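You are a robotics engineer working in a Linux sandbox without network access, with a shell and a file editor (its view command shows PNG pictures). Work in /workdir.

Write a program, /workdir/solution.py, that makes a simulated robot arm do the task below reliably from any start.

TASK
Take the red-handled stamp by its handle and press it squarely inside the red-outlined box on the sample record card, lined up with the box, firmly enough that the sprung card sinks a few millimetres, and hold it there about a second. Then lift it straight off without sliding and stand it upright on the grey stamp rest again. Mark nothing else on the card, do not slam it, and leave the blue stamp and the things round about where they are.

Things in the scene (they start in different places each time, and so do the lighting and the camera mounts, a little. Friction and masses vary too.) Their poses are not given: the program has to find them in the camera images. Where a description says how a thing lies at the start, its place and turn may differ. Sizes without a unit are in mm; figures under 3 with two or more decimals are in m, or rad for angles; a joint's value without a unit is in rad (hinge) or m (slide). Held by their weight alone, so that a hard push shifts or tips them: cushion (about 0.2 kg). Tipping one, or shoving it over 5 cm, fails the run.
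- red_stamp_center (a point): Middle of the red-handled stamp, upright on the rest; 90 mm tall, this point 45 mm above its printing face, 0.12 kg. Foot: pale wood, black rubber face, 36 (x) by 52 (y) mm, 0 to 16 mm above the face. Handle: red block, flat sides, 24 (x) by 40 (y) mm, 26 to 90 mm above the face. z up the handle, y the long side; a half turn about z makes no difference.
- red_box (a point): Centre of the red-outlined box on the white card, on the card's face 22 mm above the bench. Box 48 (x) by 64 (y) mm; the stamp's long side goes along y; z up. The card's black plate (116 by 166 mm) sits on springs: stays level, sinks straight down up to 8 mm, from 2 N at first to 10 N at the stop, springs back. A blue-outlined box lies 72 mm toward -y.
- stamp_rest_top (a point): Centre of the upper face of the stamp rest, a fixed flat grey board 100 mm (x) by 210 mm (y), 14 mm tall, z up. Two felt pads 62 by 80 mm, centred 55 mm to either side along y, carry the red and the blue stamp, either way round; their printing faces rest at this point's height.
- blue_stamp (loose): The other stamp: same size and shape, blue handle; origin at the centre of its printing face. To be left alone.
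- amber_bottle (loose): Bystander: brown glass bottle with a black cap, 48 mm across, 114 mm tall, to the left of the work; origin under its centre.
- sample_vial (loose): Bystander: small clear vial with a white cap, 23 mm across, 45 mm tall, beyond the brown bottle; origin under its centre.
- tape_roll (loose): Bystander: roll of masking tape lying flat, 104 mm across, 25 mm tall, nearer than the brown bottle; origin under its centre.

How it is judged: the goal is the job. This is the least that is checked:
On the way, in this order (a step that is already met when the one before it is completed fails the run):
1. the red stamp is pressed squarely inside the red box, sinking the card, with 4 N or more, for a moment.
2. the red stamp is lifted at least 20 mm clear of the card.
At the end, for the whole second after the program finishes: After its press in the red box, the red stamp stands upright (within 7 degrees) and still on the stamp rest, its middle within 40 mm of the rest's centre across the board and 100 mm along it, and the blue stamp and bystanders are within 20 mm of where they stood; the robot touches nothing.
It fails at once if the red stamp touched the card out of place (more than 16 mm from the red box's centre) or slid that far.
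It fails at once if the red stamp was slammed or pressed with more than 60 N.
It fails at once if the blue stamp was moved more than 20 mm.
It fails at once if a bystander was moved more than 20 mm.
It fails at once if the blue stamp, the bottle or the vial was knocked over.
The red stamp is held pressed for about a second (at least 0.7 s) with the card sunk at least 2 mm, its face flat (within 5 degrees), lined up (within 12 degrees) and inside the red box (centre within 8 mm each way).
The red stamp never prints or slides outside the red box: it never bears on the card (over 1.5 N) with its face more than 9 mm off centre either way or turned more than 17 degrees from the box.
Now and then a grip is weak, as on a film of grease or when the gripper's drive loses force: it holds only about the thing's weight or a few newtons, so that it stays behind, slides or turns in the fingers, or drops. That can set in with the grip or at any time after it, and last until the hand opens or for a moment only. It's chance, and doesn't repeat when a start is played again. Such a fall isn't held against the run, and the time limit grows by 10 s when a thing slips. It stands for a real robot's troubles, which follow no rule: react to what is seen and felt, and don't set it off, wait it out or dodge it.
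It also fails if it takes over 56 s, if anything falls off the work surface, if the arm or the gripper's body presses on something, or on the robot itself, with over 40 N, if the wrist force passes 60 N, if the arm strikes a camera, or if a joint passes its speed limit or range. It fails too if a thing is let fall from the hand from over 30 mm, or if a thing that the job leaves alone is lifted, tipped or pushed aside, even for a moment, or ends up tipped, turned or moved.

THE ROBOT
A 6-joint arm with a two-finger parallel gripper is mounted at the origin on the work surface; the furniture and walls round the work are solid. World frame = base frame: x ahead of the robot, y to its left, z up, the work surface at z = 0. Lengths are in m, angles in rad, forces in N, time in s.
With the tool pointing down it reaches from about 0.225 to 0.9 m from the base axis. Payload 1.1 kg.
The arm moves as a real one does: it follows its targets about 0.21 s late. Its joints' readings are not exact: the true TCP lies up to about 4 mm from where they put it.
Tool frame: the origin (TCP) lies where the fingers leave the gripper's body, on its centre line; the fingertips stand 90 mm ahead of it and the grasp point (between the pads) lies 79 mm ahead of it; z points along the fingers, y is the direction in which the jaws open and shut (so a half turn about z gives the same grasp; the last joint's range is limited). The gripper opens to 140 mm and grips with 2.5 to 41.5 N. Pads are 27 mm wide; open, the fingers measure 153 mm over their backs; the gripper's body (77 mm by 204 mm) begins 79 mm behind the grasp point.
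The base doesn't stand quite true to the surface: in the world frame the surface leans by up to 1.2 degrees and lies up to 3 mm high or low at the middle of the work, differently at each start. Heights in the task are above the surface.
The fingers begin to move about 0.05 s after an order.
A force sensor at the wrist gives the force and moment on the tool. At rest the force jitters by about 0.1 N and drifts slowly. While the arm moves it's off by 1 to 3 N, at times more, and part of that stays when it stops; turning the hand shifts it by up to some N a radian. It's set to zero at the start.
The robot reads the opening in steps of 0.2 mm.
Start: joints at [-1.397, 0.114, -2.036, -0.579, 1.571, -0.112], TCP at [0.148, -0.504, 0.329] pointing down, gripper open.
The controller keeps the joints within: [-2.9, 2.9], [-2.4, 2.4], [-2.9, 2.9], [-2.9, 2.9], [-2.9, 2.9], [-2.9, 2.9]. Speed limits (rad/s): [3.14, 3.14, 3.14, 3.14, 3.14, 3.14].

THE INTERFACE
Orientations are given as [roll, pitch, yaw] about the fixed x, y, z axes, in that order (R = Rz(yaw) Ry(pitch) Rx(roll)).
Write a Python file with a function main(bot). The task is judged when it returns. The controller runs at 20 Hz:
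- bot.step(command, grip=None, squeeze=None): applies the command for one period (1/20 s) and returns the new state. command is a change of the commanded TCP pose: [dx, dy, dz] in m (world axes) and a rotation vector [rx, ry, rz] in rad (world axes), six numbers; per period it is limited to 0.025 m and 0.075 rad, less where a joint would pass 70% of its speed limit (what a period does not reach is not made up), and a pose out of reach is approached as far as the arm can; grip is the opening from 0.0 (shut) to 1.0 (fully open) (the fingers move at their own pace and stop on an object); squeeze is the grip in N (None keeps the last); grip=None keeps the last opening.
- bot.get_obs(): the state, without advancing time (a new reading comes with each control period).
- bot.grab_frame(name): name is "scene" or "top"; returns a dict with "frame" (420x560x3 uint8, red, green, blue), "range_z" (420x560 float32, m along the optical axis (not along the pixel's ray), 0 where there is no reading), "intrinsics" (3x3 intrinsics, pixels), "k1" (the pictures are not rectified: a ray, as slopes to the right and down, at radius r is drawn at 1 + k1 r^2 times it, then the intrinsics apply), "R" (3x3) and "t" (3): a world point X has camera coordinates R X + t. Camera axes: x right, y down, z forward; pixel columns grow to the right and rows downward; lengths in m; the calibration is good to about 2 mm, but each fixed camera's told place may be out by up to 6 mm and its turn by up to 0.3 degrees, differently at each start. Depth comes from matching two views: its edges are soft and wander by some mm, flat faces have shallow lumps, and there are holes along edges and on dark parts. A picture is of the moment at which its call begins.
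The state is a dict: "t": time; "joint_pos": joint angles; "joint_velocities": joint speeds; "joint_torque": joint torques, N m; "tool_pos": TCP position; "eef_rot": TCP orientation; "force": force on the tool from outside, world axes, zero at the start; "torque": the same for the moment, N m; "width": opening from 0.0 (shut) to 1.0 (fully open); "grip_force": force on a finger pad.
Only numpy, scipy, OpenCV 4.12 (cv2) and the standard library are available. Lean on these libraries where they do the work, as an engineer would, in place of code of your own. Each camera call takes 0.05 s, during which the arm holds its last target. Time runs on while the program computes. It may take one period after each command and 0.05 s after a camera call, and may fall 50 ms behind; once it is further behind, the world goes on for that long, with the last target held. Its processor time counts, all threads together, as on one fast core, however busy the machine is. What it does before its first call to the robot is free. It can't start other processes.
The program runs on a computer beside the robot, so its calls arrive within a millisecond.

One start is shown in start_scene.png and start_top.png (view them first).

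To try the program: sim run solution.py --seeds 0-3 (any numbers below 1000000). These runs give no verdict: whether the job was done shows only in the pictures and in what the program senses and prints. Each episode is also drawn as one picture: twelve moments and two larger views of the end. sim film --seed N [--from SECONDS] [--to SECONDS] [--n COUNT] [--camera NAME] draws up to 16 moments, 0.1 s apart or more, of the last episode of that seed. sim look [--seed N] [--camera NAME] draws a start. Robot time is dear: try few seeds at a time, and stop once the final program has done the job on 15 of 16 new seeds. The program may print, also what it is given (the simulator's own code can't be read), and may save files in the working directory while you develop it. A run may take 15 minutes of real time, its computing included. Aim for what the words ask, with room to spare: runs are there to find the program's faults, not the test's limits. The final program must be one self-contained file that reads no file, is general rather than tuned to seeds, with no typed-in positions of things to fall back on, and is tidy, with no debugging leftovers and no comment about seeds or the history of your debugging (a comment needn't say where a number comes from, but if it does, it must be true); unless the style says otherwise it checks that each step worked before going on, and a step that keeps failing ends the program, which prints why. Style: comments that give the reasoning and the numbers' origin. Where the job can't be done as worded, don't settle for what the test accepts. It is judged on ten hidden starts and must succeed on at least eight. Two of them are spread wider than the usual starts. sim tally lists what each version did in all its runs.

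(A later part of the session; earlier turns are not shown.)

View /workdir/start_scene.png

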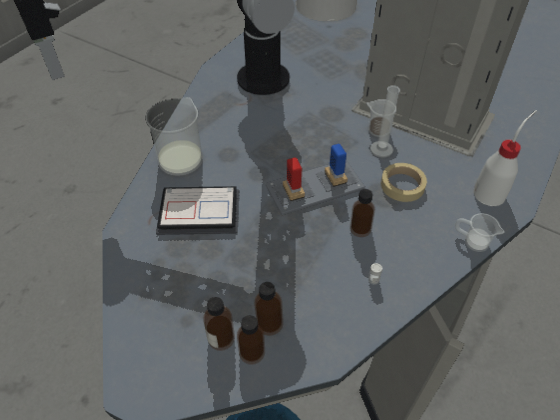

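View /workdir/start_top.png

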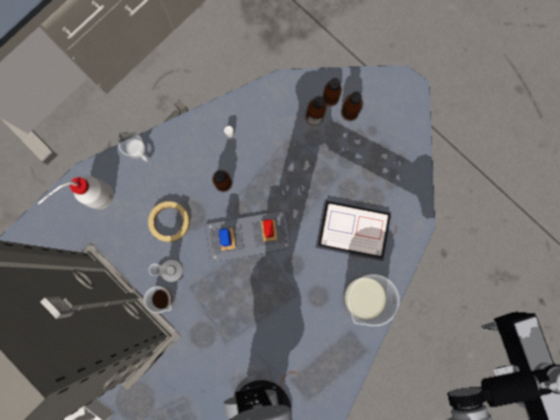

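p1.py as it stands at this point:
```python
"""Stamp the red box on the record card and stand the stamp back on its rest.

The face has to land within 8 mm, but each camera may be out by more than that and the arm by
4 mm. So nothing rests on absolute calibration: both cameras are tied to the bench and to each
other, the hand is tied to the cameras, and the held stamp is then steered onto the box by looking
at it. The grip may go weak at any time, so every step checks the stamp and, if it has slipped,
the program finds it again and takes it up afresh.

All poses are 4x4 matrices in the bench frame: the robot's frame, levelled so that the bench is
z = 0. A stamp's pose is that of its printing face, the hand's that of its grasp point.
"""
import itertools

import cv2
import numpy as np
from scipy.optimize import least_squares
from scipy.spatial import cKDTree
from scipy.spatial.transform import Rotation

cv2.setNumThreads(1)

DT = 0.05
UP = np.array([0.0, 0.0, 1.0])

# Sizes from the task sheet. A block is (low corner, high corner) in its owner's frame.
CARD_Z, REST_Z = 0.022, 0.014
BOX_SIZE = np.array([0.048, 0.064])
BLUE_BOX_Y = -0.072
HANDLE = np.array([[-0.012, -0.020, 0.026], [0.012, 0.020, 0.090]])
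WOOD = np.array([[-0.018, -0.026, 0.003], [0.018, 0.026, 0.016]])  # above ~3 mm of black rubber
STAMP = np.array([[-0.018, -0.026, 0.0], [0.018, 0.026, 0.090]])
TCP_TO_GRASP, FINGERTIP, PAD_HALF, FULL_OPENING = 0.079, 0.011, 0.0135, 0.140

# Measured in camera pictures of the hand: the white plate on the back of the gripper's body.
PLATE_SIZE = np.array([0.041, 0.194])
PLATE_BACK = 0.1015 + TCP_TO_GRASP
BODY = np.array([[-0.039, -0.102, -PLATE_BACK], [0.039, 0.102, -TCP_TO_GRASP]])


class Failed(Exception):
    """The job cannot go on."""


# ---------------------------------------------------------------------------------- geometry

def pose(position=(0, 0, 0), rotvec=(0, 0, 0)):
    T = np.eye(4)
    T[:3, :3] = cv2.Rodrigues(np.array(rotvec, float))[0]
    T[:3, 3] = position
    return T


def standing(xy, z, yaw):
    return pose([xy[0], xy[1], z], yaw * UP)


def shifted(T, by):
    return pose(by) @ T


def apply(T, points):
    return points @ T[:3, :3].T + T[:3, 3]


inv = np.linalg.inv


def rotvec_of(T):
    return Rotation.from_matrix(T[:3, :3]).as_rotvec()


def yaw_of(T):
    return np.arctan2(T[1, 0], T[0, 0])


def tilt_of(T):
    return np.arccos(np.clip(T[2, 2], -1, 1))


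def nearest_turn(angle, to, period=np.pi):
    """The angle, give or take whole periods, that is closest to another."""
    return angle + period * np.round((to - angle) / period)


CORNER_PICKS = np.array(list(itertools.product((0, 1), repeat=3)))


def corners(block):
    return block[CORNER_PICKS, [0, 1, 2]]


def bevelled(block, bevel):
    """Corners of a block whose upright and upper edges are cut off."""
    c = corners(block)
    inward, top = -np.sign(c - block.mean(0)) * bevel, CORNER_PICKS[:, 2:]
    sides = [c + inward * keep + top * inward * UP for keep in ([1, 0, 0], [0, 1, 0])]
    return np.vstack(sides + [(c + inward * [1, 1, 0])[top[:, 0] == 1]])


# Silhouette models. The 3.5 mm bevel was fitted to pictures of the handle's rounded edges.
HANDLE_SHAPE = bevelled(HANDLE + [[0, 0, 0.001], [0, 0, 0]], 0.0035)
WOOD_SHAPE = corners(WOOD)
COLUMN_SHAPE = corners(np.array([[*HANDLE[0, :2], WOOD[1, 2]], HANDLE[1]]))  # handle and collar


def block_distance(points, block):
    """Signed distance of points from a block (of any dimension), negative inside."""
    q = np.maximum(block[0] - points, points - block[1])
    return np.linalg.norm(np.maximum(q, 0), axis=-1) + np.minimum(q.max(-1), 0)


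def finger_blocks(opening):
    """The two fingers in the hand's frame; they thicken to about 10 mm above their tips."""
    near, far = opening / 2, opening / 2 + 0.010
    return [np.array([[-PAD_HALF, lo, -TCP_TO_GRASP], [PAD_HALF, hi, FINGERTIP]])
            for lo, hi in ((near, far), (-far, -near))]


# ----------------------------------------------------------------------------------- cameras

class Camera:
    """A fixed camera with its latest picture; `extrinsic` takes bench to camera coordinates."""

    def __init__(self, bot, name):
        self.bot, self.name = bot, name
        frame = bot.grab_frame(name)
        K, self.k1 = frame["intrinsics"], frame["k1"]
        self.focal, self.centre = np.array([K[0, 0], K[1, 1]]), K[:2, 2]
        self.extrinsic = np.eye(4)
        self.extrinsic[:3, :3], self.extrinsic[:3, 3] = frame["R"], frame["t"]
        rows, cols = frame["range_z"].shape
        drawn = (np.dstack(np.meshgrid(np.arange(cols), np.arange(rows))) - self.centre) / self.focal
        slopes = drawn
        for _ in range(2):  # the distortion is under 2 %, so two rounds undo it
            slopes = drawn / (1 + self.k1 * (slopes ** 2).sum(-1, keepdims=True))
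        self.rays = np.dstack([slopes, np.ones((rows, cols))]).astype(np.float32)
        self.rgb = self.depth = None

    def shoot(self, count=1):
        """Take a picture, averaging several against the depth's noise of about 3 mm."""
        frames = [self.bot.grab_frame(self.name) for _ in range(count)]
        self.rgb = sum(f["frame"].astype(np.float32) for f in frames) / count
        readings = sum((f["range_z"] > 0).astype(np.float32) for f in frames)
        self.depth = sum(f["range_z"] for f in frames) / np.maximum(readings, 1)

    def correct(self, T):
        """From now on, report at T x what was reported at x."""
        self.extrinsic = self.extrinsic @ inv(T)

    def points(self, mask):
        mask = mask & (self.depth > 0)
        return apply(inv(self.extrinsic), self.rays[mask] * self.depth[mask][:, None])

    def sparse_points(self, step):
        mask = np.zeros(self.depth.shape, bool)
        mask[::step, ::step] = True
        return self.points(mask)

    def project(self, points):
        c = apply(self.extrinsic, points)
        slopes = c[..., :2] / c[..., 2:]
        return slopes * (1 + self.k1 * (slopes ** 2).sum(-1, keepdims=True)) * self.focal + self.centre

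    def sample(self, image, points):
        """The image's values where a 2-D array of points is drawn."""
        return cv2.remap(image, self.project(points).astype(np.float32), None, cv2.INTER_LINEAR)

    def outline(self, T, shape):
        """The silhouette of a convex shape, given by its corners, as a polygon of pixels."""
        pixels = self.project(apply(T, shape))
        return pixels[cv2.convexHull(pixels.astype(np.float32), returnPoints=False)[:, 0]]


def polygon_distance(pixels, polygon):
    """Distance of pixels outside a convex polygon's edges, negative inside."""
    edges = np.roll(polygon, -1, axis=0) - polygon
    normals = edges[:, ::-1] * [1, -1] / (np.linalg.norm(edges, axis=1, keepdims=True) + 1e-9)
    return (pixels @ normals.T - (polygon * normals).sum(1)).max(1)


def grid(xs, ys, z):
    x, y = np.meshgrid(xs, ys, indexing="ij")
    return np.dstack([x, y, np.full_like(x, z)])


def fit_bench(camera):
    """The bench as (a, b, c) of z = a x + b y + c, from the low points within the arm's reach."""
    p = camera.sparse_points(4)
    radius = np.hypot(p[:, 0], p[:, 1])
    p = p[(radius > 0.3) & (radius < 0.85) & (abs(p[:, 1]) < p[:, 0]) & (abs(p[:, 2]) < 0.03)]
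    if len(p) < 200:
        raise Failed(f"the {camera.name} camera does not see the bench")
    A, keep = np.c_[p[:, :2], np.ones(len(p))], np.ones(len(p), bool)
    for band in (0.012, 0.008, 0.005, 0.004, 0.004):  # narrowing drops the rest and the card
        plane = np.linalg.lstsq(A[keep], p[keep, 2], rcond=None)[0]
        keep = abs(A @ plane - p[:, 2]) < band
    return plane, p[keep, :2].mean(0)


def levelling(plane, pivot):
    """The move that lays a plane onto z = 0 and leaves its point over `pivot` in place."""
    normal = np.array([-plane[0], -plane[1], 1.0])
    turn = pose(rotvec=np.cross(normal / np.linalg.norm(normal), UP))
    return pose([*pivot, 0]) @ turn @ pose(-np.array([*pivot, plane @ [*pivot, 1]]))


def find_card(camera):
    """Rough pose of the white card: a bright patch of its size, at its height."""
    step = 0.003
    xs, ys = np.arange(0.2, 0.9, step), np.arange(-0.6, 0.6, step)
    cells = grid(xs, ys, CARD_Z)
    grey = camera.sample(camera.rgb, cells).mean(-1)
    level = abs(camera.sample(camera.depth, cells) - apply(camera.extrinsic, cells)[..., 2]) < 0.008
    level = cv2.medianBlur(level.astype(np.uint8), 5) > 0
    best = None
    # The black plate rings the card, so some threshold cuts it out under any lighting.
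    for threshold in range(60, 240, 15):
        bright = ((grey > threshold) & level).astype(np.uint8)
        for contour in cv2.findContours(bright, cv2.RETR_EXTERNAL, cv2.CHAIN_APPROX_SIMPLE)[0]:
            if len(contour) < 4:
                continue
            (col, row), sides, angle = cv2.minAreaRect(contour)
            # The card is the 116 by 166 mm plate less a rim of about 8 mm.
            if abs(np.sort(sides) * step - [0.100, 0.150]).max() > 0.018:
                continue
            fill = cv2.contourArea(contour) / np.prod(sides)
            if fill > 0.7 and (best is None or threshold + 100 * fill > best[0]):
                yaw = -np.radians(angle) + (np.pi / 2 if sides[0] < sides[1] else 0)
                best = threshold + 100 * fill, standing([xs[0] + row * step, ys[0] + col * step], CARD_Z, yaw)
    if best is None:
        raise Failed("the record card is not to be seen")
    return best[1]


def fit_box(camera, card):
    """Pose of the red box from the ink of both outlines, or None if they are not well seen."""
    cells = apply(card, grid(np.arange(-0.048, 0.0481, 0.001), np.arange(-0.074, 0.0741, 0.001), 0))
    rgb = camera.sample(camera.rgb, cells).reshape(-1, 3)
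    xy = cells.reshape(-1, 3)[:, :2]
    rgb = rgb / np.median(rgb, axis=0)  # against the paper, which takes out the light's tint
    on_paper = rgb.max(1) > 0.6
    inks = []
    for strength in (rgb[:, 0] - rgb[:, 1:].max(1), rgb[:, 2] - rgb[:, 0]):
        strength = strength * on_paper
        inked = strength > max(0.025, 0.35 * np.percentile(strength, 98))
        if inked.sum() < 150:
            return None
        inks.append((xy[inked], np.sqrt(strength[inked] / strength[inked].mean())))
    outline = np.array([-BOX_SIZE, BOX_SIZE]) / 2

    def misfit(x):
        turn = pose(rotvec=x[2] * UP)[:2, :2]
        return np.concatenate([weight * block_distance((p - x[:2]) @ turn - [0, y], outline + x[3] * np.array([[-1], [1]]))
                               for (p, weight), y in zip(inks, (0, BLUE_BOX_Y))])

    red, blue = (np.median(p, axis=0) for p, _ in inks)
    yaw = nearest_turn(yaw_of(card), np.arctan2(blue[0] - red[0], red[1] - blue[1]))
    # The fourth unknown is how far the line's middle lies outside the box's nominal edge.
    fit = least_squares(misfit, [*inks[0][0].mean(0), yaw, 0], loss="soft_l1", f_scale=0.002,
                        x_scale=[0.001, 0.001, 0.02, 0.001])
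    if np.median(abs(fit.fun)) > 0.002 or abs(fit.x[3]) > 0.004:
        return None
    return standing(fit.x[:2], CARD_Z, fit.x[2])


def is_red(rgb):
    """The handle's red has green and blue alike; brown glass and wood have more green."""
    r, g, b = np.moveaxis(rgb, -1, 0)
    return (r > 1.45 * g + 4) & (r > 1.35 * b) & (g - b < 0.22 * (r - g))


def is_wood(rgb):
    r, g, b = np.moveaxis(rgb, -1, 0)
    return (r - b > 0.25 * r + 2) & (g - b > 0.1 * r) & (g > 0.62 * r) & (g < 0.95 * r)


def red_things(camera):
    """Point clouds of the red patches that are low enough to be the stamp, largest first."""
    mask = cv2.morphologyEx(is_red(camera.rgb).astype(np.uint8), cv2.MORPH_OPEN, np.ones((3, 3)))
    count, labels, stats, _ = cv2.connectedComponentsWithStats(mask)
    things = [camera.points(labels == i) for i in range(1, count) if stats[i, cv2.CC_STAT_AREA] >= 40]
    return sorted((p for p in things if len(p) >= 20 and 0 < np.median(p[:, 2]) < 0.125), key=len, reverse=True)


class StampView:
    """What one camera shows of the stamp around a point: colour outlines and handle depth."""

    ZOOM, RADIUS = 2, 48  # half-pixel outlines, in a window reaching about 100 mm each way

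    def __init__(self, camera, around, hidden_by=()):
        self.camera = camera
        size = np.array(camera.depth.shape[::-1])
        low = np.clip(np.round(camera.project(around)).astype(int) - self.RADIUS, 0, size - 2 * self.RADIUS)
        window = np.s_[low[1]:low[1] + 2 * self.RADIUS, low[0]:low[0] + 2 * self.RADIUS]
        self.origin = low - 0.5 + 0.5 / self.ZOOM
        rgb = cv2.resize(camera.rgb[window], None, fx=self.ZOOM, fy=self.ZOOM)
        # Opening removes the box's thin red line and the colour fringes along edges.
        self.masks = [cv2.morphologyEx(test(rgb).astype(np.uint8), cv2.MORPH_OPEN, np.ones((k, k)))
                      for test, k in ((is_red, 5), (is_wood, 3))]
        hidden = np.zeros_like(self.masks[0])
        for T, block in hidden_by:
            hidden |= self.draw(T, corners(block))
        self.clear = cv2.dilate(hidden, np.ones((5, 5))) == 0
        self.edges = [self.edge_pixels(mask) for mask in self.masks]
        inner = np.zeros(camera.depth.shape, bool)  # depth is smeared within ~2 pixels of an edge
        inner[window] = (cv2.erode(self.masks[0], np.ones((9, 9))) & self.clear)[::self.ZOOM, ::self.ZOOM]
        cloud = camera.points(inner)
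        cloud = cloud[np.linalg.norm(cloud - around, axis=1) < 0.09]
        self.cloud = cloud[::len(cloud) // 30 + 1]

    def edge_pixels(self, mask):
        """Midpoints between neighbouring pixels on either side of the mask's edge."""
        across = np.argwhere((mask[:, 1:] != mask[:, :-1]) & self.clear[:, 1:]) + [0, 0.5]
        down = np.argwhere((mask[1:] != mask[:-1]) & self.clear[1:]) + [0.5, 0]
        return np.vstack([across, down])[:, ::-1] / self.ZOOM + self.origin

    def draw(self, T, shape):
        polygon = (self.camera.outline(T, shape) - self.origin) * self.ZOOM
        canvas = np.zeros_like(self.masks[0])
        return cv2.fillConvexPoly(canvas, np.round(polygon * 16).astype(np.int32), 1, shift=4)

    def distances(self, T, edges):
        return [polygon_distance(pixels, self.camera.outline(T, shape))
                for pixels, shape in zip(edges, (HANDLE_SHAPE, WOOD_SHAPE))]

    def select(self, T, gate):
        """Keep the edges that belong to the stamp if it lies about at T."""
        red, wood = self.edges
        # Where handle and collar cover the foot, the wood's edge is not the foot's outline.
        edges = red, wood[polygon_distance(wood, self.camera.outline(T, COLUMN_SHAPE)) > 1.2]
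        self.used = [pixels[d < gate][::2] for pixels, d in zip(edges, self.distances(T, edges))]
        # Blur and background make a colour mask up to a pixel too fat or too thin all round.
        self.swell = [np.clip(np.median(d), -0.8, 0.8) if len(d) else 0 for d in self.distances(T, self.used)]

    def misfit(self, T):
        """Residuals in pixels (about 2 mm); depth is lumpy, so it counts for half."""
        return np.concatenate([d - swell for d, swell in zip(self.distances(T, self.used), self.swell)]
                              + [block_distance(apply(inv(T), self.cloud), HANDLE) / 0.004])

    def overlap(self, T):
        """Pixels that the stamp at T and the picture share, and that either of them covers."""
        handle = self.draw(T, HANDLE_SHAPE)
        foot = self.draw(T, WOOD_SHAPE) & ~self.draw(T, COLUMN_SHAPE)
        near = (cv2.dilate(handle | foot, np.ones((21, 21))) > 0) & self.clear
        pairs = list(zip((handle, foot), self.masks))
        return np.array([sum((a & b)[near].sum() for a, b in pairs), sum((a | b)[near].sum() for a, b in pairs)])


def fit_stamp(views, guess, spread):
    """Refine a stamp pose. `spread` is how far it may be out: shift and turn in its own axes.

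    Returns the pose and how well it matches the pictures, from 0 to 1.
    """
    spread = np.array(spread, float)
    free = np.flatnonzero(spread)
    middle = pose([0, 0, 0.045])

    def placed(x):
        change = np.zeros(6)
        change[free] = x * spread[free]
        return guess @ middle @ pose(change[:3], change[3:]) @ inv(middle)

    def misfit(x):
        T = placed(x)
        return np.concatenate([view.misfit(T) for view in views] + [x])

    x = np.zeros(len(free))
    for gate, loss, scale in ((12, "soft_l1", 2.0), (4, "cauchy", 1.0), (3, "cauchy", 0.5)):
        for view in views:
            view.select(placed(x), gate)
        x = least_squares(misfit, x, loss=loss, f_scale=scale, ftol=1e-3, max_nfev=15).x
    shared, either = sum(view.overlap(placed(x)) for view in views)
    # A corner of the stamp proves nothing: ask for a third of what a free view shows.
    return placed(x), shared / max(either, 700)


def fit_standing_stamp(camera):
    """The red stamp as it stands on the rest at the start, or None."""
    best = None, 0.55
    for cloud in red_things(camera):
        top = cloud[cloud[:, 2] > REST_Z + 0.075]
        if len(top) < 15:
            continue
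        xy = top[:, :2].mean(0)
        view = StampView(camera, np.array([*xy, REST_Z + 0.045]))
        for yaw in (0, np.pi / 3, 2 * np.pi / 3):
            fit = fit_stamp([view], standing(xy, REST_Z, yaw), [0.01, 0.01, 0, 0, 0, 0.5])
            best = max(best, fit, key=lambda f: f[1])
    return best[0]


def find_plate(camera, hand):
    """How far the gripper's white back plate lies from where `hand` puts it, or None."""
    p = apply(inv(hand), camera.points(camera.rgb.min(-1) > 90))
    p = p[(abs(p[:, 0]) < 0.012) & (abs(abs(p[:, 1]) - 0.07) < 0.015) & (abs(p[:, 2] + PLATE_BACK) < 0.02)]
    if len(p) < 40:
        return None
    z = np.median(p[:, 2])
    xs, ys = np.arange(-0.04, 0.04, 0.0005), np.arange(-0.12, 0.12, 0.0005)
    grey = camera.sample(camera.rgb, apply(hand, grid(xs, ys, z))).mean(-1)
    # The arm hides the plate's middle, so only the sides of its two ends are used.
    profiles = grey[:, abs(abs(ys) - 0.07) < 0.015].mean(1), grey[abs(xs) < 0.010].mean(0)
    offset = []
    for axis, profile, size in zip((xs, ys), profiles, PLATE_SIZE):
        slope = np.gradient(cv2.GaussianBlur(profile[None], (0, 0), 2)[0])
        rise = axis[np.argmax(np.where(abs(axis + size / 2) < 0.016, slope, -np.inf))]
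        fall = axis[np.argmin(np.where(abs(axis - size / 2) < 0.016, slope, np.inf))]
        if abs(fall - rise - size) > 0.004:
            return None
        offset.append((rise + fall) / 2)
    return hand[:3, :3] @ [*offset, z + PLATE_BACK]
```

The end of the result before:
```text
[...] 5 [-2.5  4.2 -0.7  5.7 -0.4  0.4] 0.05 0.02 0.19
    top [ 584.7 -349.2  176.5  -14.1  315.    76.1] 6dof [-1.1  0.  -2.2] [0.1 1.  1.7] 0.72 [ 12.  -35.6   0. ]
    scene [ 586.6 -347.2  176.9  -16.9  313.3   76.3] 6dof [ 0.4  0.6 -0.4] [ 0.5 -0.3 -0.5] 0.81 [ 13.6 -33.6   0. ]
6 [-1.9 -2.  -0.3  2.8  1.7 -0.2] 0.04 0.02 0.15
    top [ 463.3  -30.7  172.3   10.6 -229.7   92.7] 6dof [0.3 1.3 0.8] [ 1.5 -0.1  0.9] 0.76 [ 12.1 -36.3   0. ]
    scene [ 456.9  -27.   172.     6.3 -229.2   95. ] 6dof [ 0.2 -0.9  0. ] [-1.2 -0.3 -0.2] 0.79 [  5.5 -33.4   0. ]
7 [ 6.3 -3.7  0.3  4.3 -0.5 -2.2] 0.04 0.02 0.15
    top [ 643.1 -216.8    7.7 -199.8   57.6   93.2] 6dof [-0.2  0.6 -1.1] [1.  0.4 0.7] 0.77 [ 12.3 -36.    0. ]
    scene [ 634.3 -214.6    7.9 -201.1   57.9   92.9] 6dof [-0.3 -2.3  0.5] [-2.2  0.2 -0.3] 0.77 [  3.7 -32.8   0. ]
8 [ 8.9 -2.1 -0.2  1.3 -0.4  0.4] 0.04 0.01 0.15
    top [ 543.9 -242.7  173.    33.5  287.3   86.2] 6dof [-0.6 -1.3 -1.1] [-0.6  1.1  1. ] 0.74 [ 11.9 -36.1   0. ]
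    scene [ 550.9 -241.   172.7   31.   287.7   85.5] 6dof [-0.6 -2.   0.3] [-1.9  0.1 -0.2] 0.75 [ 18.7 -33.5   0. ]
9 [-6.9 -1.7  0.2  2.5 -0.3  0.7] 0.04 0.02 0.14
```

```bash
cd /workdir; python3 - <<'E'
s=open('p1.py').read()
s=s.replace("HANDLE + [[0, 0, 0.001], [0, 0, 0]]","HANDLE + [[0, 0, 0.002], [0, 0, 0]]").replace("[[-0.018, -0.026, 0.003], [0.018, 0.026, 0.016]])  # above ~3 mm","[[-0.018, -0.026, 0.002], [0.018, 0.026, 0.016]])  # above ~2 mm")
s=s.replace("# Silhouette models. The 3.5 mm bevel was fitted to pictures of the handle's rounded edges.","# Silhouette models. Fitted to pictures: the handle's edges are rounded like a 3.5 mm bevel, and\n# its red begins 2 mm above its nominal lower end.")
s=s.replace('''    """The job cannot go on."""
''','''    """The job cannot go on."""


class Retry(Exception):
    """A step did not work; the stamp is out of the hand or supported, so it may be let go."""
''')
s=s.replace('''

class Failed(''','''
# The stamp is held across the handle's 40 mm. At the box the long gripper body then lies across
# the scene camera's line of sight and hides nothing. At this height the pads are well down the
# handle, and the body (79 mm higher) still passes over the 114 mm bottle.
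GRIP_HEIGHT = 0.064
SQUEEZE = 30.0       # four times the pressing force, well inside the gripper's range
PLAY = 0.014         # gap between each pad and the handle when the hand is open
HOVER_Z = 0.200      # grasp point of the empty hand: over the tallest glassware, seen at 140 mm
# Low, so that a stamp that drops tends to land on its foot, yet so high that one that slides down
# to the fingertips (37 mm) still does not touch the card.
CARRY_Z = CARD_Z + 0.042
PRESS_FORCE = 6.8    # the springs give 2 N + 1 N/mm: about 5 mm down, 3 mm short of the stop
CARD_PRELOAD, CARD_STIFFNESS, CARD_TRAVEL = 2.0, 1000.0, 0.008
STAMP_WEIGHT = 1.2
LAG_STEPS = 4        # the arm follows 0.21 s late


class Failed(''',1)
open('p1.py','w').write(s)
E
cat > p2.py <<'E'


def find_stamp(cameras, hidden_by):
    """The red stamp wherever it has come to rest, standing or lying, or None."""
    best = None, 0.55
    for cloud in itertools.chain(*(red_things(camera)[:2] for camera in cameras)):
        height = np.percentile(cloud[:, 2], 85)
        xy = cloud[cloud[:, 2] > height - 0.015, :2].mean(0)
        if height > 0.075:
            guesses = [standing(xy, height - 0.088, yaw) for yaw in (0, np.pi / 3, 2 * np.pi / 3)]
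        else:
            along = np.linalg.eigh(np.cov(cloud[:, :2].T))[1][:, -1]
            guesses = [standing(xy, height - half, np.arctan2(along[1], along[0]) + flip)
                       @ pose(rotvec=[0, np.pi / 2, 0]) @ standing((0, 0), -HANDLE[:, 2].mean(), spin)
                       for flip in (0, np.pi) for spin, half in ((0, HANDLE[1, 0]), (np.pi / 2, HANDLE[1, 1]))]
        views = [StampView(camera, cloud.mean(0), hidden_by) for camera in cameras]
        fits = [fit_stamp(views, guess, [0.01, 0.01, 0.01, 0.2, 0.2, 0.5]) for guess in guesses]
        best = max([best] + fits, key=lambda f: f[1])
        if best[1] > 0.7:
            break
    stamp = best[0]
    if stamp is not None and tilt_of(stamp) < np.radians(6):
        # Within the fit's own error of upright: it stands flat, which steadies the other unknowns.
        views = [StampView(camera, stamp[:3, 3] + 0.045 * UP, hidden_by) for camera in cameras]
        stamp = fit_stamp(views, standing(stamp[:2, 3], stamp[2, 3], yaw_of(stamp)), [0.005] * 3 + [0, 0, 0.1])[0]
    return stamp


# --------------------------------------------------------------------------------------- arm

DOWN = pose(rotvec=[np.pi, 0, 0])
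TO_GRASP = pose([0, 0, TCP_TO_GRASP])


def bearing(T):
    return np.arctan2(T[1, 3], T[0, 3])


def hand_angles(T):
    """Roll, pitch and yaw away from pointing down, with the yaw as the last joint would reach it."""
    angles = Rotation.from_matrix((T @ DOWN)[:3, :3]).as_euler("xyz")
    angles[2] = nearest_turn(angles[2], bearing(T), 2 * np.pi)
    return angles


def hand_pose(position, angles):
    return pose(position, Rotation.from_euler("xyz", angles).as_rotvec()) @ DOWN


def at_height(T, z):
    return shifted(T, (z - T[2, 3]) * UP)


class Arm:
    """Moves the hand in the bench frame and watches grip and wrist force at every step."""

    def __init__(self, bot, to_bench):
        self.bot, self.to_bench = bot, to_bench
        self.state = bot.get_obs()
        self.target = self.hand
        self.held_width = None

    @property
    def hand(self):
        rotvec = Rotation.from_euler("xyz", self.state["eef_rot"]).as_rotvec()
        return self.to_bench @ pose(self.state["tool_pos"], rotvec) @ TO_GRASP

    @property
    def opening(self):
        return self.state["width"] * FULL_OPENING

    def blocks(self):
        return [(self.hand, block) for block in [BODY] + finger_blocks(self.opening)]

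    def correct(self, offset):
        self.to_bench, self.target = shifted(self.to_bench, offset), shifted(self.target, offset)

    def step(self, target=None, opening=None):
        target = self.target if target is None else target
        old, new = (inv(self.to_bench) @ T @ inv(TO_GRASP) for T in (self.target, target))
        self.state = self.bot.step(np.r_[new[:3, 3] - old[:3, 3], rotvec_of(new @ inv(old))],
                                   grip=None if opening is None else opening / FULL_OPENING, squeeze=SQUEEZE)
        self.target = target
        if self.held_width is not None and self.opening < self.held_width - 0.008:
            self.held_width = None
            raise Retry("the stamp has left the fingers")

    def move(self, goal, speed, opening=None):
        """Go to a pose in a straight line, easing in and out, at no more than `speed`."""
        start = np.r_[self.target[:3, 3], hand_angles(self.target)]
        change = np.r_[goal[:3, 3], hand_angles(goal)] - start
        turn = np.linalg.norm(change[3:])
        # 1.2 rad/s and the swing of the TCP about the grasp point keep under the per-period limits.
        seconds = np.pi / 2 * max(np.linalg.norm(change[:3]) / speed, turn / 1.2, 0.15)
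        count = int(np.ceil(seconds / DT))
        force = self.state["force"]
        for i in range(1, count + 1):
            x = start + change * (1 - np.cos(np.pi * i / count)) / 2
            self.step(hand_pose(x[:3], x[3:]), opening)
            if np.linalg.norm(self.state["force"] - force) > 18:  # far above the sensor's error in motion
                self.back_off(hand_pose(start[:3], start[3:]))

    def back_off(self, towards):
        way = towards[:3, 3] - self.hand[:3, 3]
        goal = shifted(self.hand, way * min(1, 0.01 / (np.linalg.norm(way) + 1e-9)))
        for _ in range(10):
            rest = goal[:3, 3] - self.target[:3, 3]
            self.step(shifted(self.target, rest * min(1, 0.02 / (np.linalg.norm(rest) + 1e-9))))
        raise Failed("the hand ran into something")

    def settle(self):
        for i in range(20):
            self.step()
            if i >= LAG_STEPS and abs(self.state["joint_velocities"]).max() < 0.012:
                break
        # What the controller could not reach is not made up, so start again from where it is.
        error = inv(self.target) @ self.hand
        if np.linalg.norm(error[:3, 3]) > 0.004 or np.linalg.norm(rotvec_of(error)) > 0.02:
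            goal, self.target = self.target, self.hand
            return goal
        return None

    def go(self, goal, speed, opening=None):
        """Move, wait for the arm, and check that it has arrived."""
        for _ in range(3):
            self.move(goal, speed, opening)
            if self.settle() is None:
                return
        raise Failed("the arm cannot reach its target")

    def lift_force(self, samples=1):
        """Upward force on the hand, averaged over some periods."""
        total = self.state["force"][2]
        for _ in range(samples - 1):
            self.step()
            total += self.state["force"][2]
        return total / samples

    def fingers_to(self, opening, speed):
        start = self.opening
        count = int(abs(opening - start) / speed / DT) + 1
        for value in np.linspace(start, opening, count + 1)[1:]:
            self.step(opening=value)

    def close_on(self, width):
        # Slowly, so that a stamp that stands a little off centre is eased over, not knocked.
        self.fingers_to(width - 0.003, 0.07)
        for _ in range(6):
            self.step(opening=0.0)
        if not width - 0.004 < self.opening < width + 0.006:
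            raise Retry(f"the fingers closed to {self.opening * 1000:.0f} mm, not flat on the handle")
        self.held_width = self.opening

    def release(self):
        self.held_width = None
        self.fingers_to(min(self.opening, 2 * HANDLE[1, 1]) + 2 * PLAY, 0.12)
        for _ in range(3):
            self.step()


# --------------------------------------------------------------------------------------- job

class Job:
    def __init__(self, bot):
        self.cameras = self.top, self.scene = Camera(bot, "top"), Camera(bot, "scene")
        self.arm = Arm(bot, self.survey())
        self.in_hand = None  # the stamp's pose in the hand's frame
        self.pressed = False

    def say(self, text):
        print(f"{self.arm.state['t']:5.1f} s  {text}")

    # ---- looking

    def survey(self):
        """Find bench, box, stamp and obstacles. Returns the move from robot to bench frame."""
        planes = []
        for camera in self.cameras:
            camera.shoot(3)
            plane, pivot = fit_bench(camera)
            camera.correct(levelling(plane, pivot))
            planes.append(plane)
        self.card = find_card(self.top)
        boxes = [fit_box(camera, self.card) for camera in self.cameras]
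        stamps = [fit_standing_stamp(camera) for camera in self.cameras]
        if boxes[0] is None:
            raise Failed("the red box is not to be seen on the card")
        # The cameras' errors are independent, so they meet half-way: at the box if both see it.
        pair = next((p for p in (boxes, stamps) if all(T is not None for T in p)), None)
        if pair is None:
            raise Failed("the two cameras see nothing in common")
        half = (pair[1] - pair[0])[:3, 3] / 2
        self.top.correct(pose(half))
        self.scene.correct(pose(-half))
        self.card, self.box = shifted(self.card, half), shifted(boxes[0], half)
        seen = [(camera, shifted(T, by)) for camera, T, by in zip(self.cameras, stamps, (half, -half)) if T is not None]
        if not seen:
            raise Failed("the red stamp is not to be seen")
        guess = seen[-1][1]
        views = [StampView(camera, guess[:3, 3] + 0.045 * UP) for camera, _ in seen]
        self.home = fit_stamp(views, guess, [0.005, 0.005, 0, 0, 0, 0.1])[0]

        cloud = np.vstack([camera.sparse_points(2) for camera in self.cameras])
        cloud = cloud[(cloud[:, 2] > 0.009) & (cloud[:, 2] < 0.2) & (cloud[:, 0] > 0.2)]
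        cloud = cloud[(block_distance(apply(inv(self.home), cloud), STAMP) > 0.016) | (cloud[:, 2] < REST_Z + 0.004)]
        # Points with hardly any neighbours are depth smeared across an edge.
        self.obstacles = cloud[cKDTree(cloud).query(cloud, 5)[0][:, -1] < 0.009]
        return levelling(np.mean(planes, axis=0), pivot)

    def calibrate_hand(self):
        """Show the hand to the cameras above the stamp, and take up the difference from its readings."""
        arm = self.arm
        # Crosswise to the arm, both ends of the back plate show.
        above = hand_pose([*self.home[:2, 3], HOVER_Z], [0, 0, np.clip(bearing(self.home), -0.3, 0.3)])
        arm.go(above, 0.40, opening=2 * (HANDLE[1, 1] + PLAY))
        offsets = []
        for camera in self.cameras:
            camera.shoot(2)
            offsets.append(find_plate(camera, arm.hand))
        self.say(f"plate {[None if o is None else (o*1e3).round(1) for o in offsets]}")  # DEV
        offsets = [offset for offset in offsets if offset is not None]
        if offsets:
            arm.correct(np.mean(offsets, axis=0))
        else:
            self.say("the hand's plate is not to be seen; going by the joint readings")

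    def locate(self):
        """Find the loose stamp, moving the hand further out of the way each time that fails."""
        arm = self.arm
        for stage in range(4):
            if stage == 1:
                self.withdraw()
            elif stage > 1:  # swing towards the side the arm started on, which is known to be free
                angle = max(bearing(arm.target) - 0.55, self.start_bearing)
                arm.go(hand_pose([0.5 * np.cos(angle), 0.5 * np.sin(angle), HOVER_Z + 0.04], [0, 0, angle]), 0.40)
            cameras = self.cameras if stage > 1 else [self.scene]  # the hand hides it from above
            for camera in cameras:
                camera.shoot(2)
            stamp = find_stamp(cameras, arm.blocks())
            # One camera is only trusted with a stamp that stands flat on a known level.
            if stamp is not None and (stage > 1 or (tilt_of(stamp) < 0.01 and
                                                    abs(stamp[2, 3] - [0, REST_Z, CARD_Z]).min() < 0.004)):
                return stamp
        raise Failed("the red stamp is not to be found")

    def look_at_held(self):
        """The held stamp's pose as the scene camera sees it; renews `in_hand`."""
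        arm = self.arm
        self.scene.shoot(2)
        expected = arm.hand @ self.in_hand
        view = StampView(self.scene, apply(expected, 0.04 * UP), arm.blocks())
        # Between flat pads it can only slide, and swing about the line of the jaws.
        jaws = abs(self.in_hand[1, :3]).round()
        stamp, match = fit_stamp([view], expected, [0.005, 0.005, 0.01, *(0.2 * jaws)])
        if match < 0.65:
            for drop, swing in itertools.product((0.012, 0.028), (0, -0.4, 0.4)):
                guess = arm.hand @ pose(rotvec=[0, swing, 0]) @ self.in_hand @ pose(-drop * UP)
                stamp, match = max((stamp, match), fit_stamp([view], guess, [0.01, 0.005, 0.01, *(0.3 * jaws)]),
                                   key=lambda f: f[1])
        e = inv(expected) @ stamp; self.say(f"held {(e[:3,3]*1e3).round(1)} {np.degrees(rotvec_of(e)).round(1)} m {match:.2f}")  # DEV
        if match < 0.55:
            self.say("the held stamp is hidden; going by the last sight of it")
            return expected
        # A swing under 3 degrees is within the fit's error, and flat enough to press with.
        if np.linalg.norm(rotvec_of(inv(expected) @ stamp)) < np.radians(3):
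            stamp = fit_stamp([view], shifted(expected, (stamp - expected)[:3, 3]), [0.003, 0.003, 0.003, 0, 0, 0])[0]
        self.in_hand = inv(arm.hand) @ stamp
        e = inv(expected) @ stamp; self.say(f"  -> {(e[:3,3]*1e3).round(1)} in hand {(self.in_hand[:3,3]*1e3).round(1)}")  # DEV
        return stamp

    # ---- planning

    def clearance(self, hand, opening):
        """Least distance of the hand from the bench and from everything seen at the start."""
        points = apply(inv(hand), self.obstacles[np.linalg.norm(self.obstacles - hand[:3, 3], axis=1) < 0.4])
        # The fingers have to work close to things; the rest of the hand keeps 8 mm further off.
        parts = [(BODY, 0.008)] + [(block, 0) for block in finger_blocks(opening)]
        return min(min(block_distance(points, block).min(initial=1), apply(hand, corners(block))[:, 2].min()) - margin
                   for block, margin in parts)

    def route(self, start, goal):
        """Waypoints for the stamp's face at carrying height: round tall things, little over the card."""
        tall = cKDTree(self.obstacles[self.obstacles[:, 2] > CARRY_Z - 0.025, :2])
        room = 0.050  # half the foot's diagonal, or of the fingers, and 15 mm to spare
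        ends = np.array([start, goal])
        end_room = tall.query(ends)[0]
        best = None
        for via in ends.mean(0) + np.r_[[[0, 0]], grid(*[np.arange(-0.2, 0.21, 0.04)] * 2, 0).reshape(-1, 3)[:, :2]]:
            path = np.vstack([np.linspace(start, via, 25), np.linspace(via, goal, 25)])
            # An end that is itself tight may be left, as long as the way leads out of the corner.
            needed = np.minimum(room, (end_room - 0.002 + 0.3 * np.linalg.norm(path[:, None] - ends, axis=2)).min(1))
            if not 0.3 < np.hypot(*via) < 0.8 or (tall.query(path)[0] < needed).any():
                continue
            over_card = block_distance(apply(inv(self.card), np.c_[path, np.full(len(path), CARD_Z)])[:, :2],
                                       np.array([[-0.058, -0.083], [0.058, 0.083]])) < 0.02
            cost = np.linalg.norm(np.diff(path, axis=0), axis=1) @ (1 + 2 * over_card[1:])
            if best is None or cost < best[0]:
                best = cost, [(*via, CARRY_Z), (*goal, CARRY_Z)]
        high = HOVER_Z - 0.04
        return best[1] if best else [(*start, high), (*goal, high), (*goal, CARRY_Z)]

    def squared(self, place):
        """`place`, or its half turn if that leaves the last joint nearer the middle of its range."""
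        options = [place, place @ pose(rotvec=np.pi * UP)]
        return min(options, key=lambda T: abs(hand_angles(T @ inv(self.in_hand))[2] - bearing(T)))

    # ---- acting

    def withdraw(self):
        """Take the open hand off the stamp, along the fingers first, and up to hovering height."""
        arm = self.arm
        if tilt_of(arm.target @ DOWN) > 0.3:
            arm.move(arm.target @ pose(-0.04 * UP), 0.12)
        arm.go(at_height(arm.target, max(HOVER_Z, arm.target[2, 3])), 0.25)

    def grasp(self, stamp, hand, width):
        arm = self.arm
        opening = width + 2 * PLAY
        offset = inv(hand) @ arm.target
        astride = np.hypot(*offset[:2, 3]) < 0.010 and np.linalg.norm(rotvec_of(offset)) < 0.2
        if not astride:
            if arm.target[2, 3] < HOVER_Z - 0.01:
                self.withdraw()
            before = hand @ pose(-0.05 * UP)  # fingertips just short of the handle
            arm.move(at_height(before, HOVER_Z), 0.35, opening)
            arm.move(before, 0.20, opening)
        arm.go(hand, 0.10, opening)
        arm.close_on(width)
        self.in_hand = inv(arm.hand) @ stamp
        # The jaws have centred the handle and squared it to the pads.
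        jaws_in_stamp = self.in_hand[1, :3]
        self.in_hand = pose(rotvec=np.cross(self.in_hand[:3, :3] @ jaws_in_stamp.round(), [0, 1, 0])) @ self.in_hand
        self.in_hand[1, 3] = 0

    def pick_up(self, stamp):
        """Take the standing stamp from above."""
        options = []
        for quarter in range(4):
            hand = stamp @ standing((0, 0), GRIP_HEIGHT, quarter * np.pi / 2) @ DOWN
            width = 2 * HANDLE[1, 1 - quarter % 2]
            wrist = abs(hand_angles(hand)[2] - bearing(hand))
            if wrist < 2.2 and self.clearance(hand, width + 2 * PLAY) > 0.002:
                options.append((quarter % 2, abs(hand_angles(hand)[2] - hand_angles(self.arm.target)[2]) + wrist, hand, width))
        if not options:
            raise Failed("there is no room for the hand around the stamp")
        self.grasp(stamp, *min(options, key=lambda option: option[:2])[2:])

    def carry_over(self, place):
        """Lift the stamp straight up and bring it above `place`, turned to match."""
        arm = self.arm
        stamp = arm.target @ self.in_hand
        if stamp[2, 3] < CARRY_Z - 0.003:
            arm.move(shifted(arm.target, (CARRY_Z - stamp[2, 3]) * UP), 0.10)
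        waypoints = np.array([(*stamp[:2, 3], CARRY_Z)] + self.route(stamp[:2, 3], place[:2, 3]))
        self.say(f"route {waypoints.round(3).tolist()}")  # DEV
        arm.follow(waypoints, at_height(place, CARRY_Z) @ inv(self.in_hand), self.in_hand, 0.18)

    def lower_over(self, place, gap):
        """Bring the face to `gap` above `place`, by sight. Returns the gap that is left."""
        arm = self.arm
        self.look_at_held()
        for _ in range(4):
            goal = shifted(place, gap * UP) @ inv(self.in_hand)
            # Line up first, so that the last of the way is straight down.
            if np.linalg.norm((goal - arm.hand)[:2, 3]) > 0.004:
                arm.move(at_height(goal, max(goal[2, 3], arm.target[2, 3])), 0.08)
            arm.go(goal @ inv(arm.hand) @ arm.target if False else goal, 0.07)
            error = inv(place) @ self.look_at_held()
            self.say(f"err {(error[:3,3]*1e3).round(1)}")  # DEV
            if np.hypot(*error[:2, 3]) < 0.002 and tilt_of(error) < 0.035 and error[2, 3] < gap + 0.004:
                return error[2, 3]
        # It keeps moving in the fingers; the way to cure that is to set it down and grip afresh.
        self.set_down(max(error[2, 3], 0))
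        raise Retry("the stamp does not stay put in the fingers")

    def set_down(self, gap):
        """Creep down until the stamp is felt to stand, or must be standing."""
        arm = self.arm
        free, start = arm.lift_force(4), arm.target
        # 0.5 mm a period is a fraction of what the springs or the rest could take without a knock.
        for depth in np.arange(0, gap + 0.008, 0.0005):
            arm.step(shifted(start, -depth * UP))
            if arm.lift_force() - free > 2.0:
                self.say(f"touch at {depth*1e3:.1f} gap {gap*1e3:.1f}")  # DEV
                arm.step(shifted(start, -max(depth - 0.0005 * (LAG_STEPS - 1), 0) * UP))
                break
        for _ in range(LAG_STEPS):
            arm.step()

    def push(self, gap, resting):
        """Sink the card under force control and hold it down. `resting`: the card has the weight."""
        arm = self.arm
        free = arm.lift_force(4) - (STAMP_WEIGHT if resting else 0)
        start, depths, held, force = arm.target, [0.0] * LAG_STEPS, 0.0, 0.0
        limit = gap + CARD_TRAVEL + 0.003  # going further than the card can means the grip slides
        for _ in range(int(5 / DT)):
            force = arm.lift_force() - free
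            # The force answers the command of 0.21 s ago; the spring rate says what is missing.
            wanted = depths[-LAG_STEPS] + (PRESS_FORCE - force) / CARD_STIFFNESS
            # Two newtons off is the sensor's error, not a reason to ease up or to bottom out.
            depths.append(min(depths[-1] + np.clip(0.25 * (wanted - depths[-1]), -0.0007, 0.0007), limit))
            arm.step(shifted(start, -depths[-1] * UP))
            held = held + DT if force > PRESS_FORCE - 1.5 else 0.0
            if held >= 1.0:
                self.say(f"pressed at {force:.1f} N, {(depths[-1] - gap) * 1000:.1f} mm past the card's face")
                return depths[-1] - gap
            if depths[-2 * LAG_STEPS:].count(limit) == 2 * LAG_STEPS and held == 0:
                break
        raise Retry(f"the press stalled at {force:.1f} N: the stamp slides in the fingers")

    def press(self, stamp):
        arm = self.arm
        box = self.squared(self.box)
        error = inv(box) @ stamp
        # After a fresh grip on a stamp that already stands true in the box, lifting it would only print twice.
        resting = abs(error[:3, 3]).max() < 0.004 and abs(nearest_turn(yaw_of(error), 0)) < 0.1
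        gap = 0.0
        if not resting:
            self.carry_over(box)
            gap = self.lower_over(box, 0.008)
        sunk = self.push(gap, resting)
        self.pressed = True
        arm.move(shifted(arm.target, (sunk + 0.003) * UP), 0.04)  # gently, so the card follows it up

    def put_back(self):
        # On its own pad, a whole number of quarter turns from how it stood: the one that spares the wrist.
        yaw = nearest_turn(yaw_of(self.home), yaw_of(self.box), np.pi / 2)
        place = self.squared(standing(self.home[:2, 3], REST_Z, yaw))
        self.carry_over(place)
        self.set_down(self.lower_over(place, 0.006))

    def is_home(self, stamp):
        return (tilt_of(stamp) < 0.01 and abs(stamp[2, 3] - REST_Z) < 0.005
                and np.linalg.norm((stamp - self.home)[:2, 3]) < 0.015)

    def run(self):
        arm = self.arm
        self.start_bearing = bearing(arm.hand)
        self.calibrate_hand()
        stamp = self.home
        for _ in range(5):
            try:
                if tilt_of(stamp) > 0.35:
                    raise Failed("lying")
                else:
                    self.pick_up(stamp)
                    if not self.pressed:
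                        self.press(stamp)
                    self.put_back()
            except Retry as trouble:
                self.say(trouble)
            arm.release()
            stamp = self.locate()
            self.say(f"stamp {((stamp-self.home)[:3,3]*1e3).round(1)} tilt {np.degrees(tilt_of(stamp)):.1f}")  # DEV
            if self.pressed and self.is_home(stamp):
                self.withdraw()
                self.say("done: the box is stamped and the stamp stands on its rest")
                return
        raise Failed("five tries did not get the job done")


def main(bot):
    try:
        Job(bot).run()
    except Failed as reason:
        print(f"stopped: {reason}")
E
python3 - <<'E'
s=open('/workdir/p2.py').read()
a=s.index("    def move(self");b=s.index("    def back_off")
s=s[:a]+'''    def move(self, goal, speed, opening=None, via=()):
        """Go to a pose, straight or by some points, easing in and out, at no more than `speed`."""
        start, force = self.target, self.state["force"]
        points = np.array([start[:3, 3], *via, goal[:3, 3]])
        way = np.r_[0, np.cumsum(np.linalg.norm(np.diff(points, axis=0), axis=1) + 1e-9)]
        angles = hand_angles(start)
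        turn = hand_angles(goal) - angles
        # 1.2 rad/s stays under the controller's limit of 0.075 rad a period.
        count = int(np.ceil(np.pi / 2 * max(way[-1] / speed, np.linalg.norm(turn) / 1.2, 0.15) / DT))
        for share in (1 - np.cos(np.pi * np.arange(1, count + 1) / count)) / 2:
            position = [np.interp(share * way[-1], way, column) for column in points.T]
            self.step(hand_pose(position, angles + share * turn), opening)
            if np.linalg.norm(self.state["force"] - force) > 18:  # far above the sensor's error in motion
                self.back_off(start)

'''+s[b:]
s=s.replace('''        waypoints = np.array([(*stamp[:2, 3], CARRY_Z)] + self.route(stamp[:2, 3], place[:2, 3]))
        self.say(f"route {waypoints.round(3).tolist()}")  # DEV
        arm.follow(waypoints, at_height(place, CARRY_Z) @ inv(self.in_hand), self.in_hand, 0.18)
''','''        goal = at_height(place, CARRY_Z) @ inv(self.in_hand)
        via = np.array(self.route(stamp[:2, 3], place[:2, 3])) + (goal[2, 3] - CARRY_Z) * UP
        self.say(f"route {stamp[:2,3].round(3)} {via.round(3).tolist()} {place[:2,3].round(3)}")  # DEV
        arm.move(goal, 0.18, via=via)
        arm.settle()
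''').replace("[(*via, CARRY_Z), (*goal, CARRY_Z)]","[(*via, CARRY_Z)]").replace("[(*start, high), (*goal, high), (*goal, CARRY_Z)]","[(*start, high), (*goal, high)]").replace("goal @ inv(arm.hand) @ arm.target if False else goal","goal")
open('/workdir/p2.py','w').write(s)
E
cat p1.py p2.py > solution.py; rm p1.py p2.py; sed -i 's/from p1 /from solution /' t1.py
cat > dev.py <<'E'
import numpy as np, pickle, os, time, traceback
S={'__name__':'sol'};exec(compile(open('/workdir/solution.py').read(),'solution.py','exec'),S)
class W:
    def __init__(s,b): s.b=b;s.log=[];s.fr=[]
    def get_obs(s): return s.b.get_obs()
    def step(s,c,grip=None,squeeze=None):
        o=s.b.step(c,grip=grip,squeeze=squeeze);s.log.append((np.array(c),grip,o));return o
    def grab_frame(s,n):
        f=s.b.grab_frame(n);s.fr.append((len(s.log),n,f));return f
def main(bot):
    w=W(bot);tag=str(time.time_ns()//1000%10**7);print('tag',tag)
    try: S['main'](w)
    except Exception: print(traceback.format_exc())
    finally: pickle.dump((w.log,w.fr),open(f'/workdir/data/r{tag}.pkl','wb'))
E
sim run dev.py --seeds 0-1
```

```text
seed 0: ran (28.22 s, 0.62 s of it while the program computed)
  peaks (forces smoothed over 0.04 s; joint_speed as a share of its limit): {'wrist_N': 26.89, 'joint_speed': 0.46}
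  printed:
    tag 7124591
      2.9 s  plate [array([-2. ,  2.4,  6.3]), array([-0.2,  2.9,  6.8])]
      7.9 s  route [ 0.488 -0.132] [[0.497, -0.326, 0.129]] [ 0.586 -0.361]
     10.8 s  held [-21.3  -5.5  22.7] [-0.  21.2  0. ] m 0.69
     10.8 s    -> [-21.3  -5.5  22.7] in hand [20.4 -5.5 42.2]
     13.3 s  held [ 31.2   5.9 -19.5] [ -0.  -23.9   0. ] m 0.57
     13.3 s    -> [ 31.2   5.9 -19.5] in hand [-1.7  0.4 71.6]
     13.3 s  err [28.8  7.1 -8.9]
     14.7 s  held [-21.2  -9.3  31.4] [-0.  24.2  0. ] m 0.59
     14.7 s    -> [-21.2  -9.3  31.4] in hand [21.  -8.9 41.3]
     14.7 s  err [-19.8 -10.1  35.7]
     16.4 s  held [24.5  5.7 -7.1] [ -0.  -23.3   0. ] m 0.58
     16.4 s    -> [24.5  5.7 -7.1] in hand [ 0.8 -3.2 56.8]
     16.4 s  err [23.1  6.8  3.7]
     17.7 s  held [-19.3  -7.8  16.8] [ 0.  23.1 -0. ] m 0.58
     17.7 s    -> [-19.3  -7.8  16.8] in hand [ 20.7 -11.   40.7]
     17.7 s  err [-18.5  -8.2  21.9]
     18.5 s  touch at 4.5 gap 21.9
     18.8 s  the stamp does not stay put in the fingers
     19.2 s  stamp [  91.9 -228.6    5.6] tilt 0.0
     21.4 s  route [ 0.582 -0.362] [[0.584, -0.361, 0.125]] [ 0.586 -0.361]
     21.9 s  held [27.4  9.9 28.4] [ -0.  -26.9   0. ] m 0.61
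     21.9 s    -> [27.4  9.9 28.4] in hand [28.8 -9.9 32.4]
     24.2 s  held [-0. -0.  0.] [-0. -0. -0.] m 0.00
     24.2 s  the held stamp is hidden; going by the last sight of it
     24.2 s  err [ 0.9 -0.7 10.5]
     25.8 s  pressed at 7.0 N, -7.1 mm past the card's face
    stopped: the hand ran into something
seed 1: ran (26.7 s, 0.15 s of it while the program computed)
  peaks (forces smoothed over 0.04 s; joint_speed as a share of its limit): {'wrist_N': 10.22, 'joint_speed': 0.37}
  printed:
    tag 7061712
      3.1 s  plate [array([-1.5,  3.4,  0. ]), array([-0.5,  3.5, -0.9])]
      8.4 s  route [ 0.447 -0.025] [[0.572, -0.258, 0.129]] [ 0.458 -0.33 ]
     12.3 s  held [-2.8 -0.8 -0. ] [-0.  -0.2 -0. ] m 0.87
     12.3 s    -> [-3.2 -0.8  0.1] in hand [ 2.1 -0.8 65. ]
     13.6 s  held [-0.8 -0.2 -0.2] [0.  0.8 0. ] m 0.84
     13.6 s    -> [-0.  -0.  -0.2] in hand [ 2.1 -0.9 65.2]
     13.6 s  err [-0.7  0.6  9.3]
     16.0 s  pressed at 7.0 N, 4.9 mm past the card's face
     17.0 s  route [ 0.458 -0.33 ] [[0.573, -0.258, 0.129]] [ 0.447 -0.026]
     20.8 s  held [-1.2  0.8  1.3] [ 0.   1.6 -0. ] m 0.83
     20.8 s    -> [0.2 0.7 1.2] in hand [ 2.  -0.2 64. ]
     22.2 s  held [ 0.6 -0.7 -1.2] [ 0.   0.8 -0. ] m 0.85
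     22.2 s    -> [ 1.3 -0.9 -1.3] in hand [ 0.6 -1.1 65.3]
     22.2 s  err [ 0.8 -0.3  6.2]
     23.4 s  touch at 8.0 gap 6.2
     24.0 s  stamp [ 0.1 -0.1  0.1] tilt 0.0
     25.4 s  done: the box is stamped and the stamp stands on its rest
seed 0 drawn, picture: /workdir/pics/film_13_0.png
seed 1 drawn, picture: /workdir/pics/film_13_1.png
2 run
```

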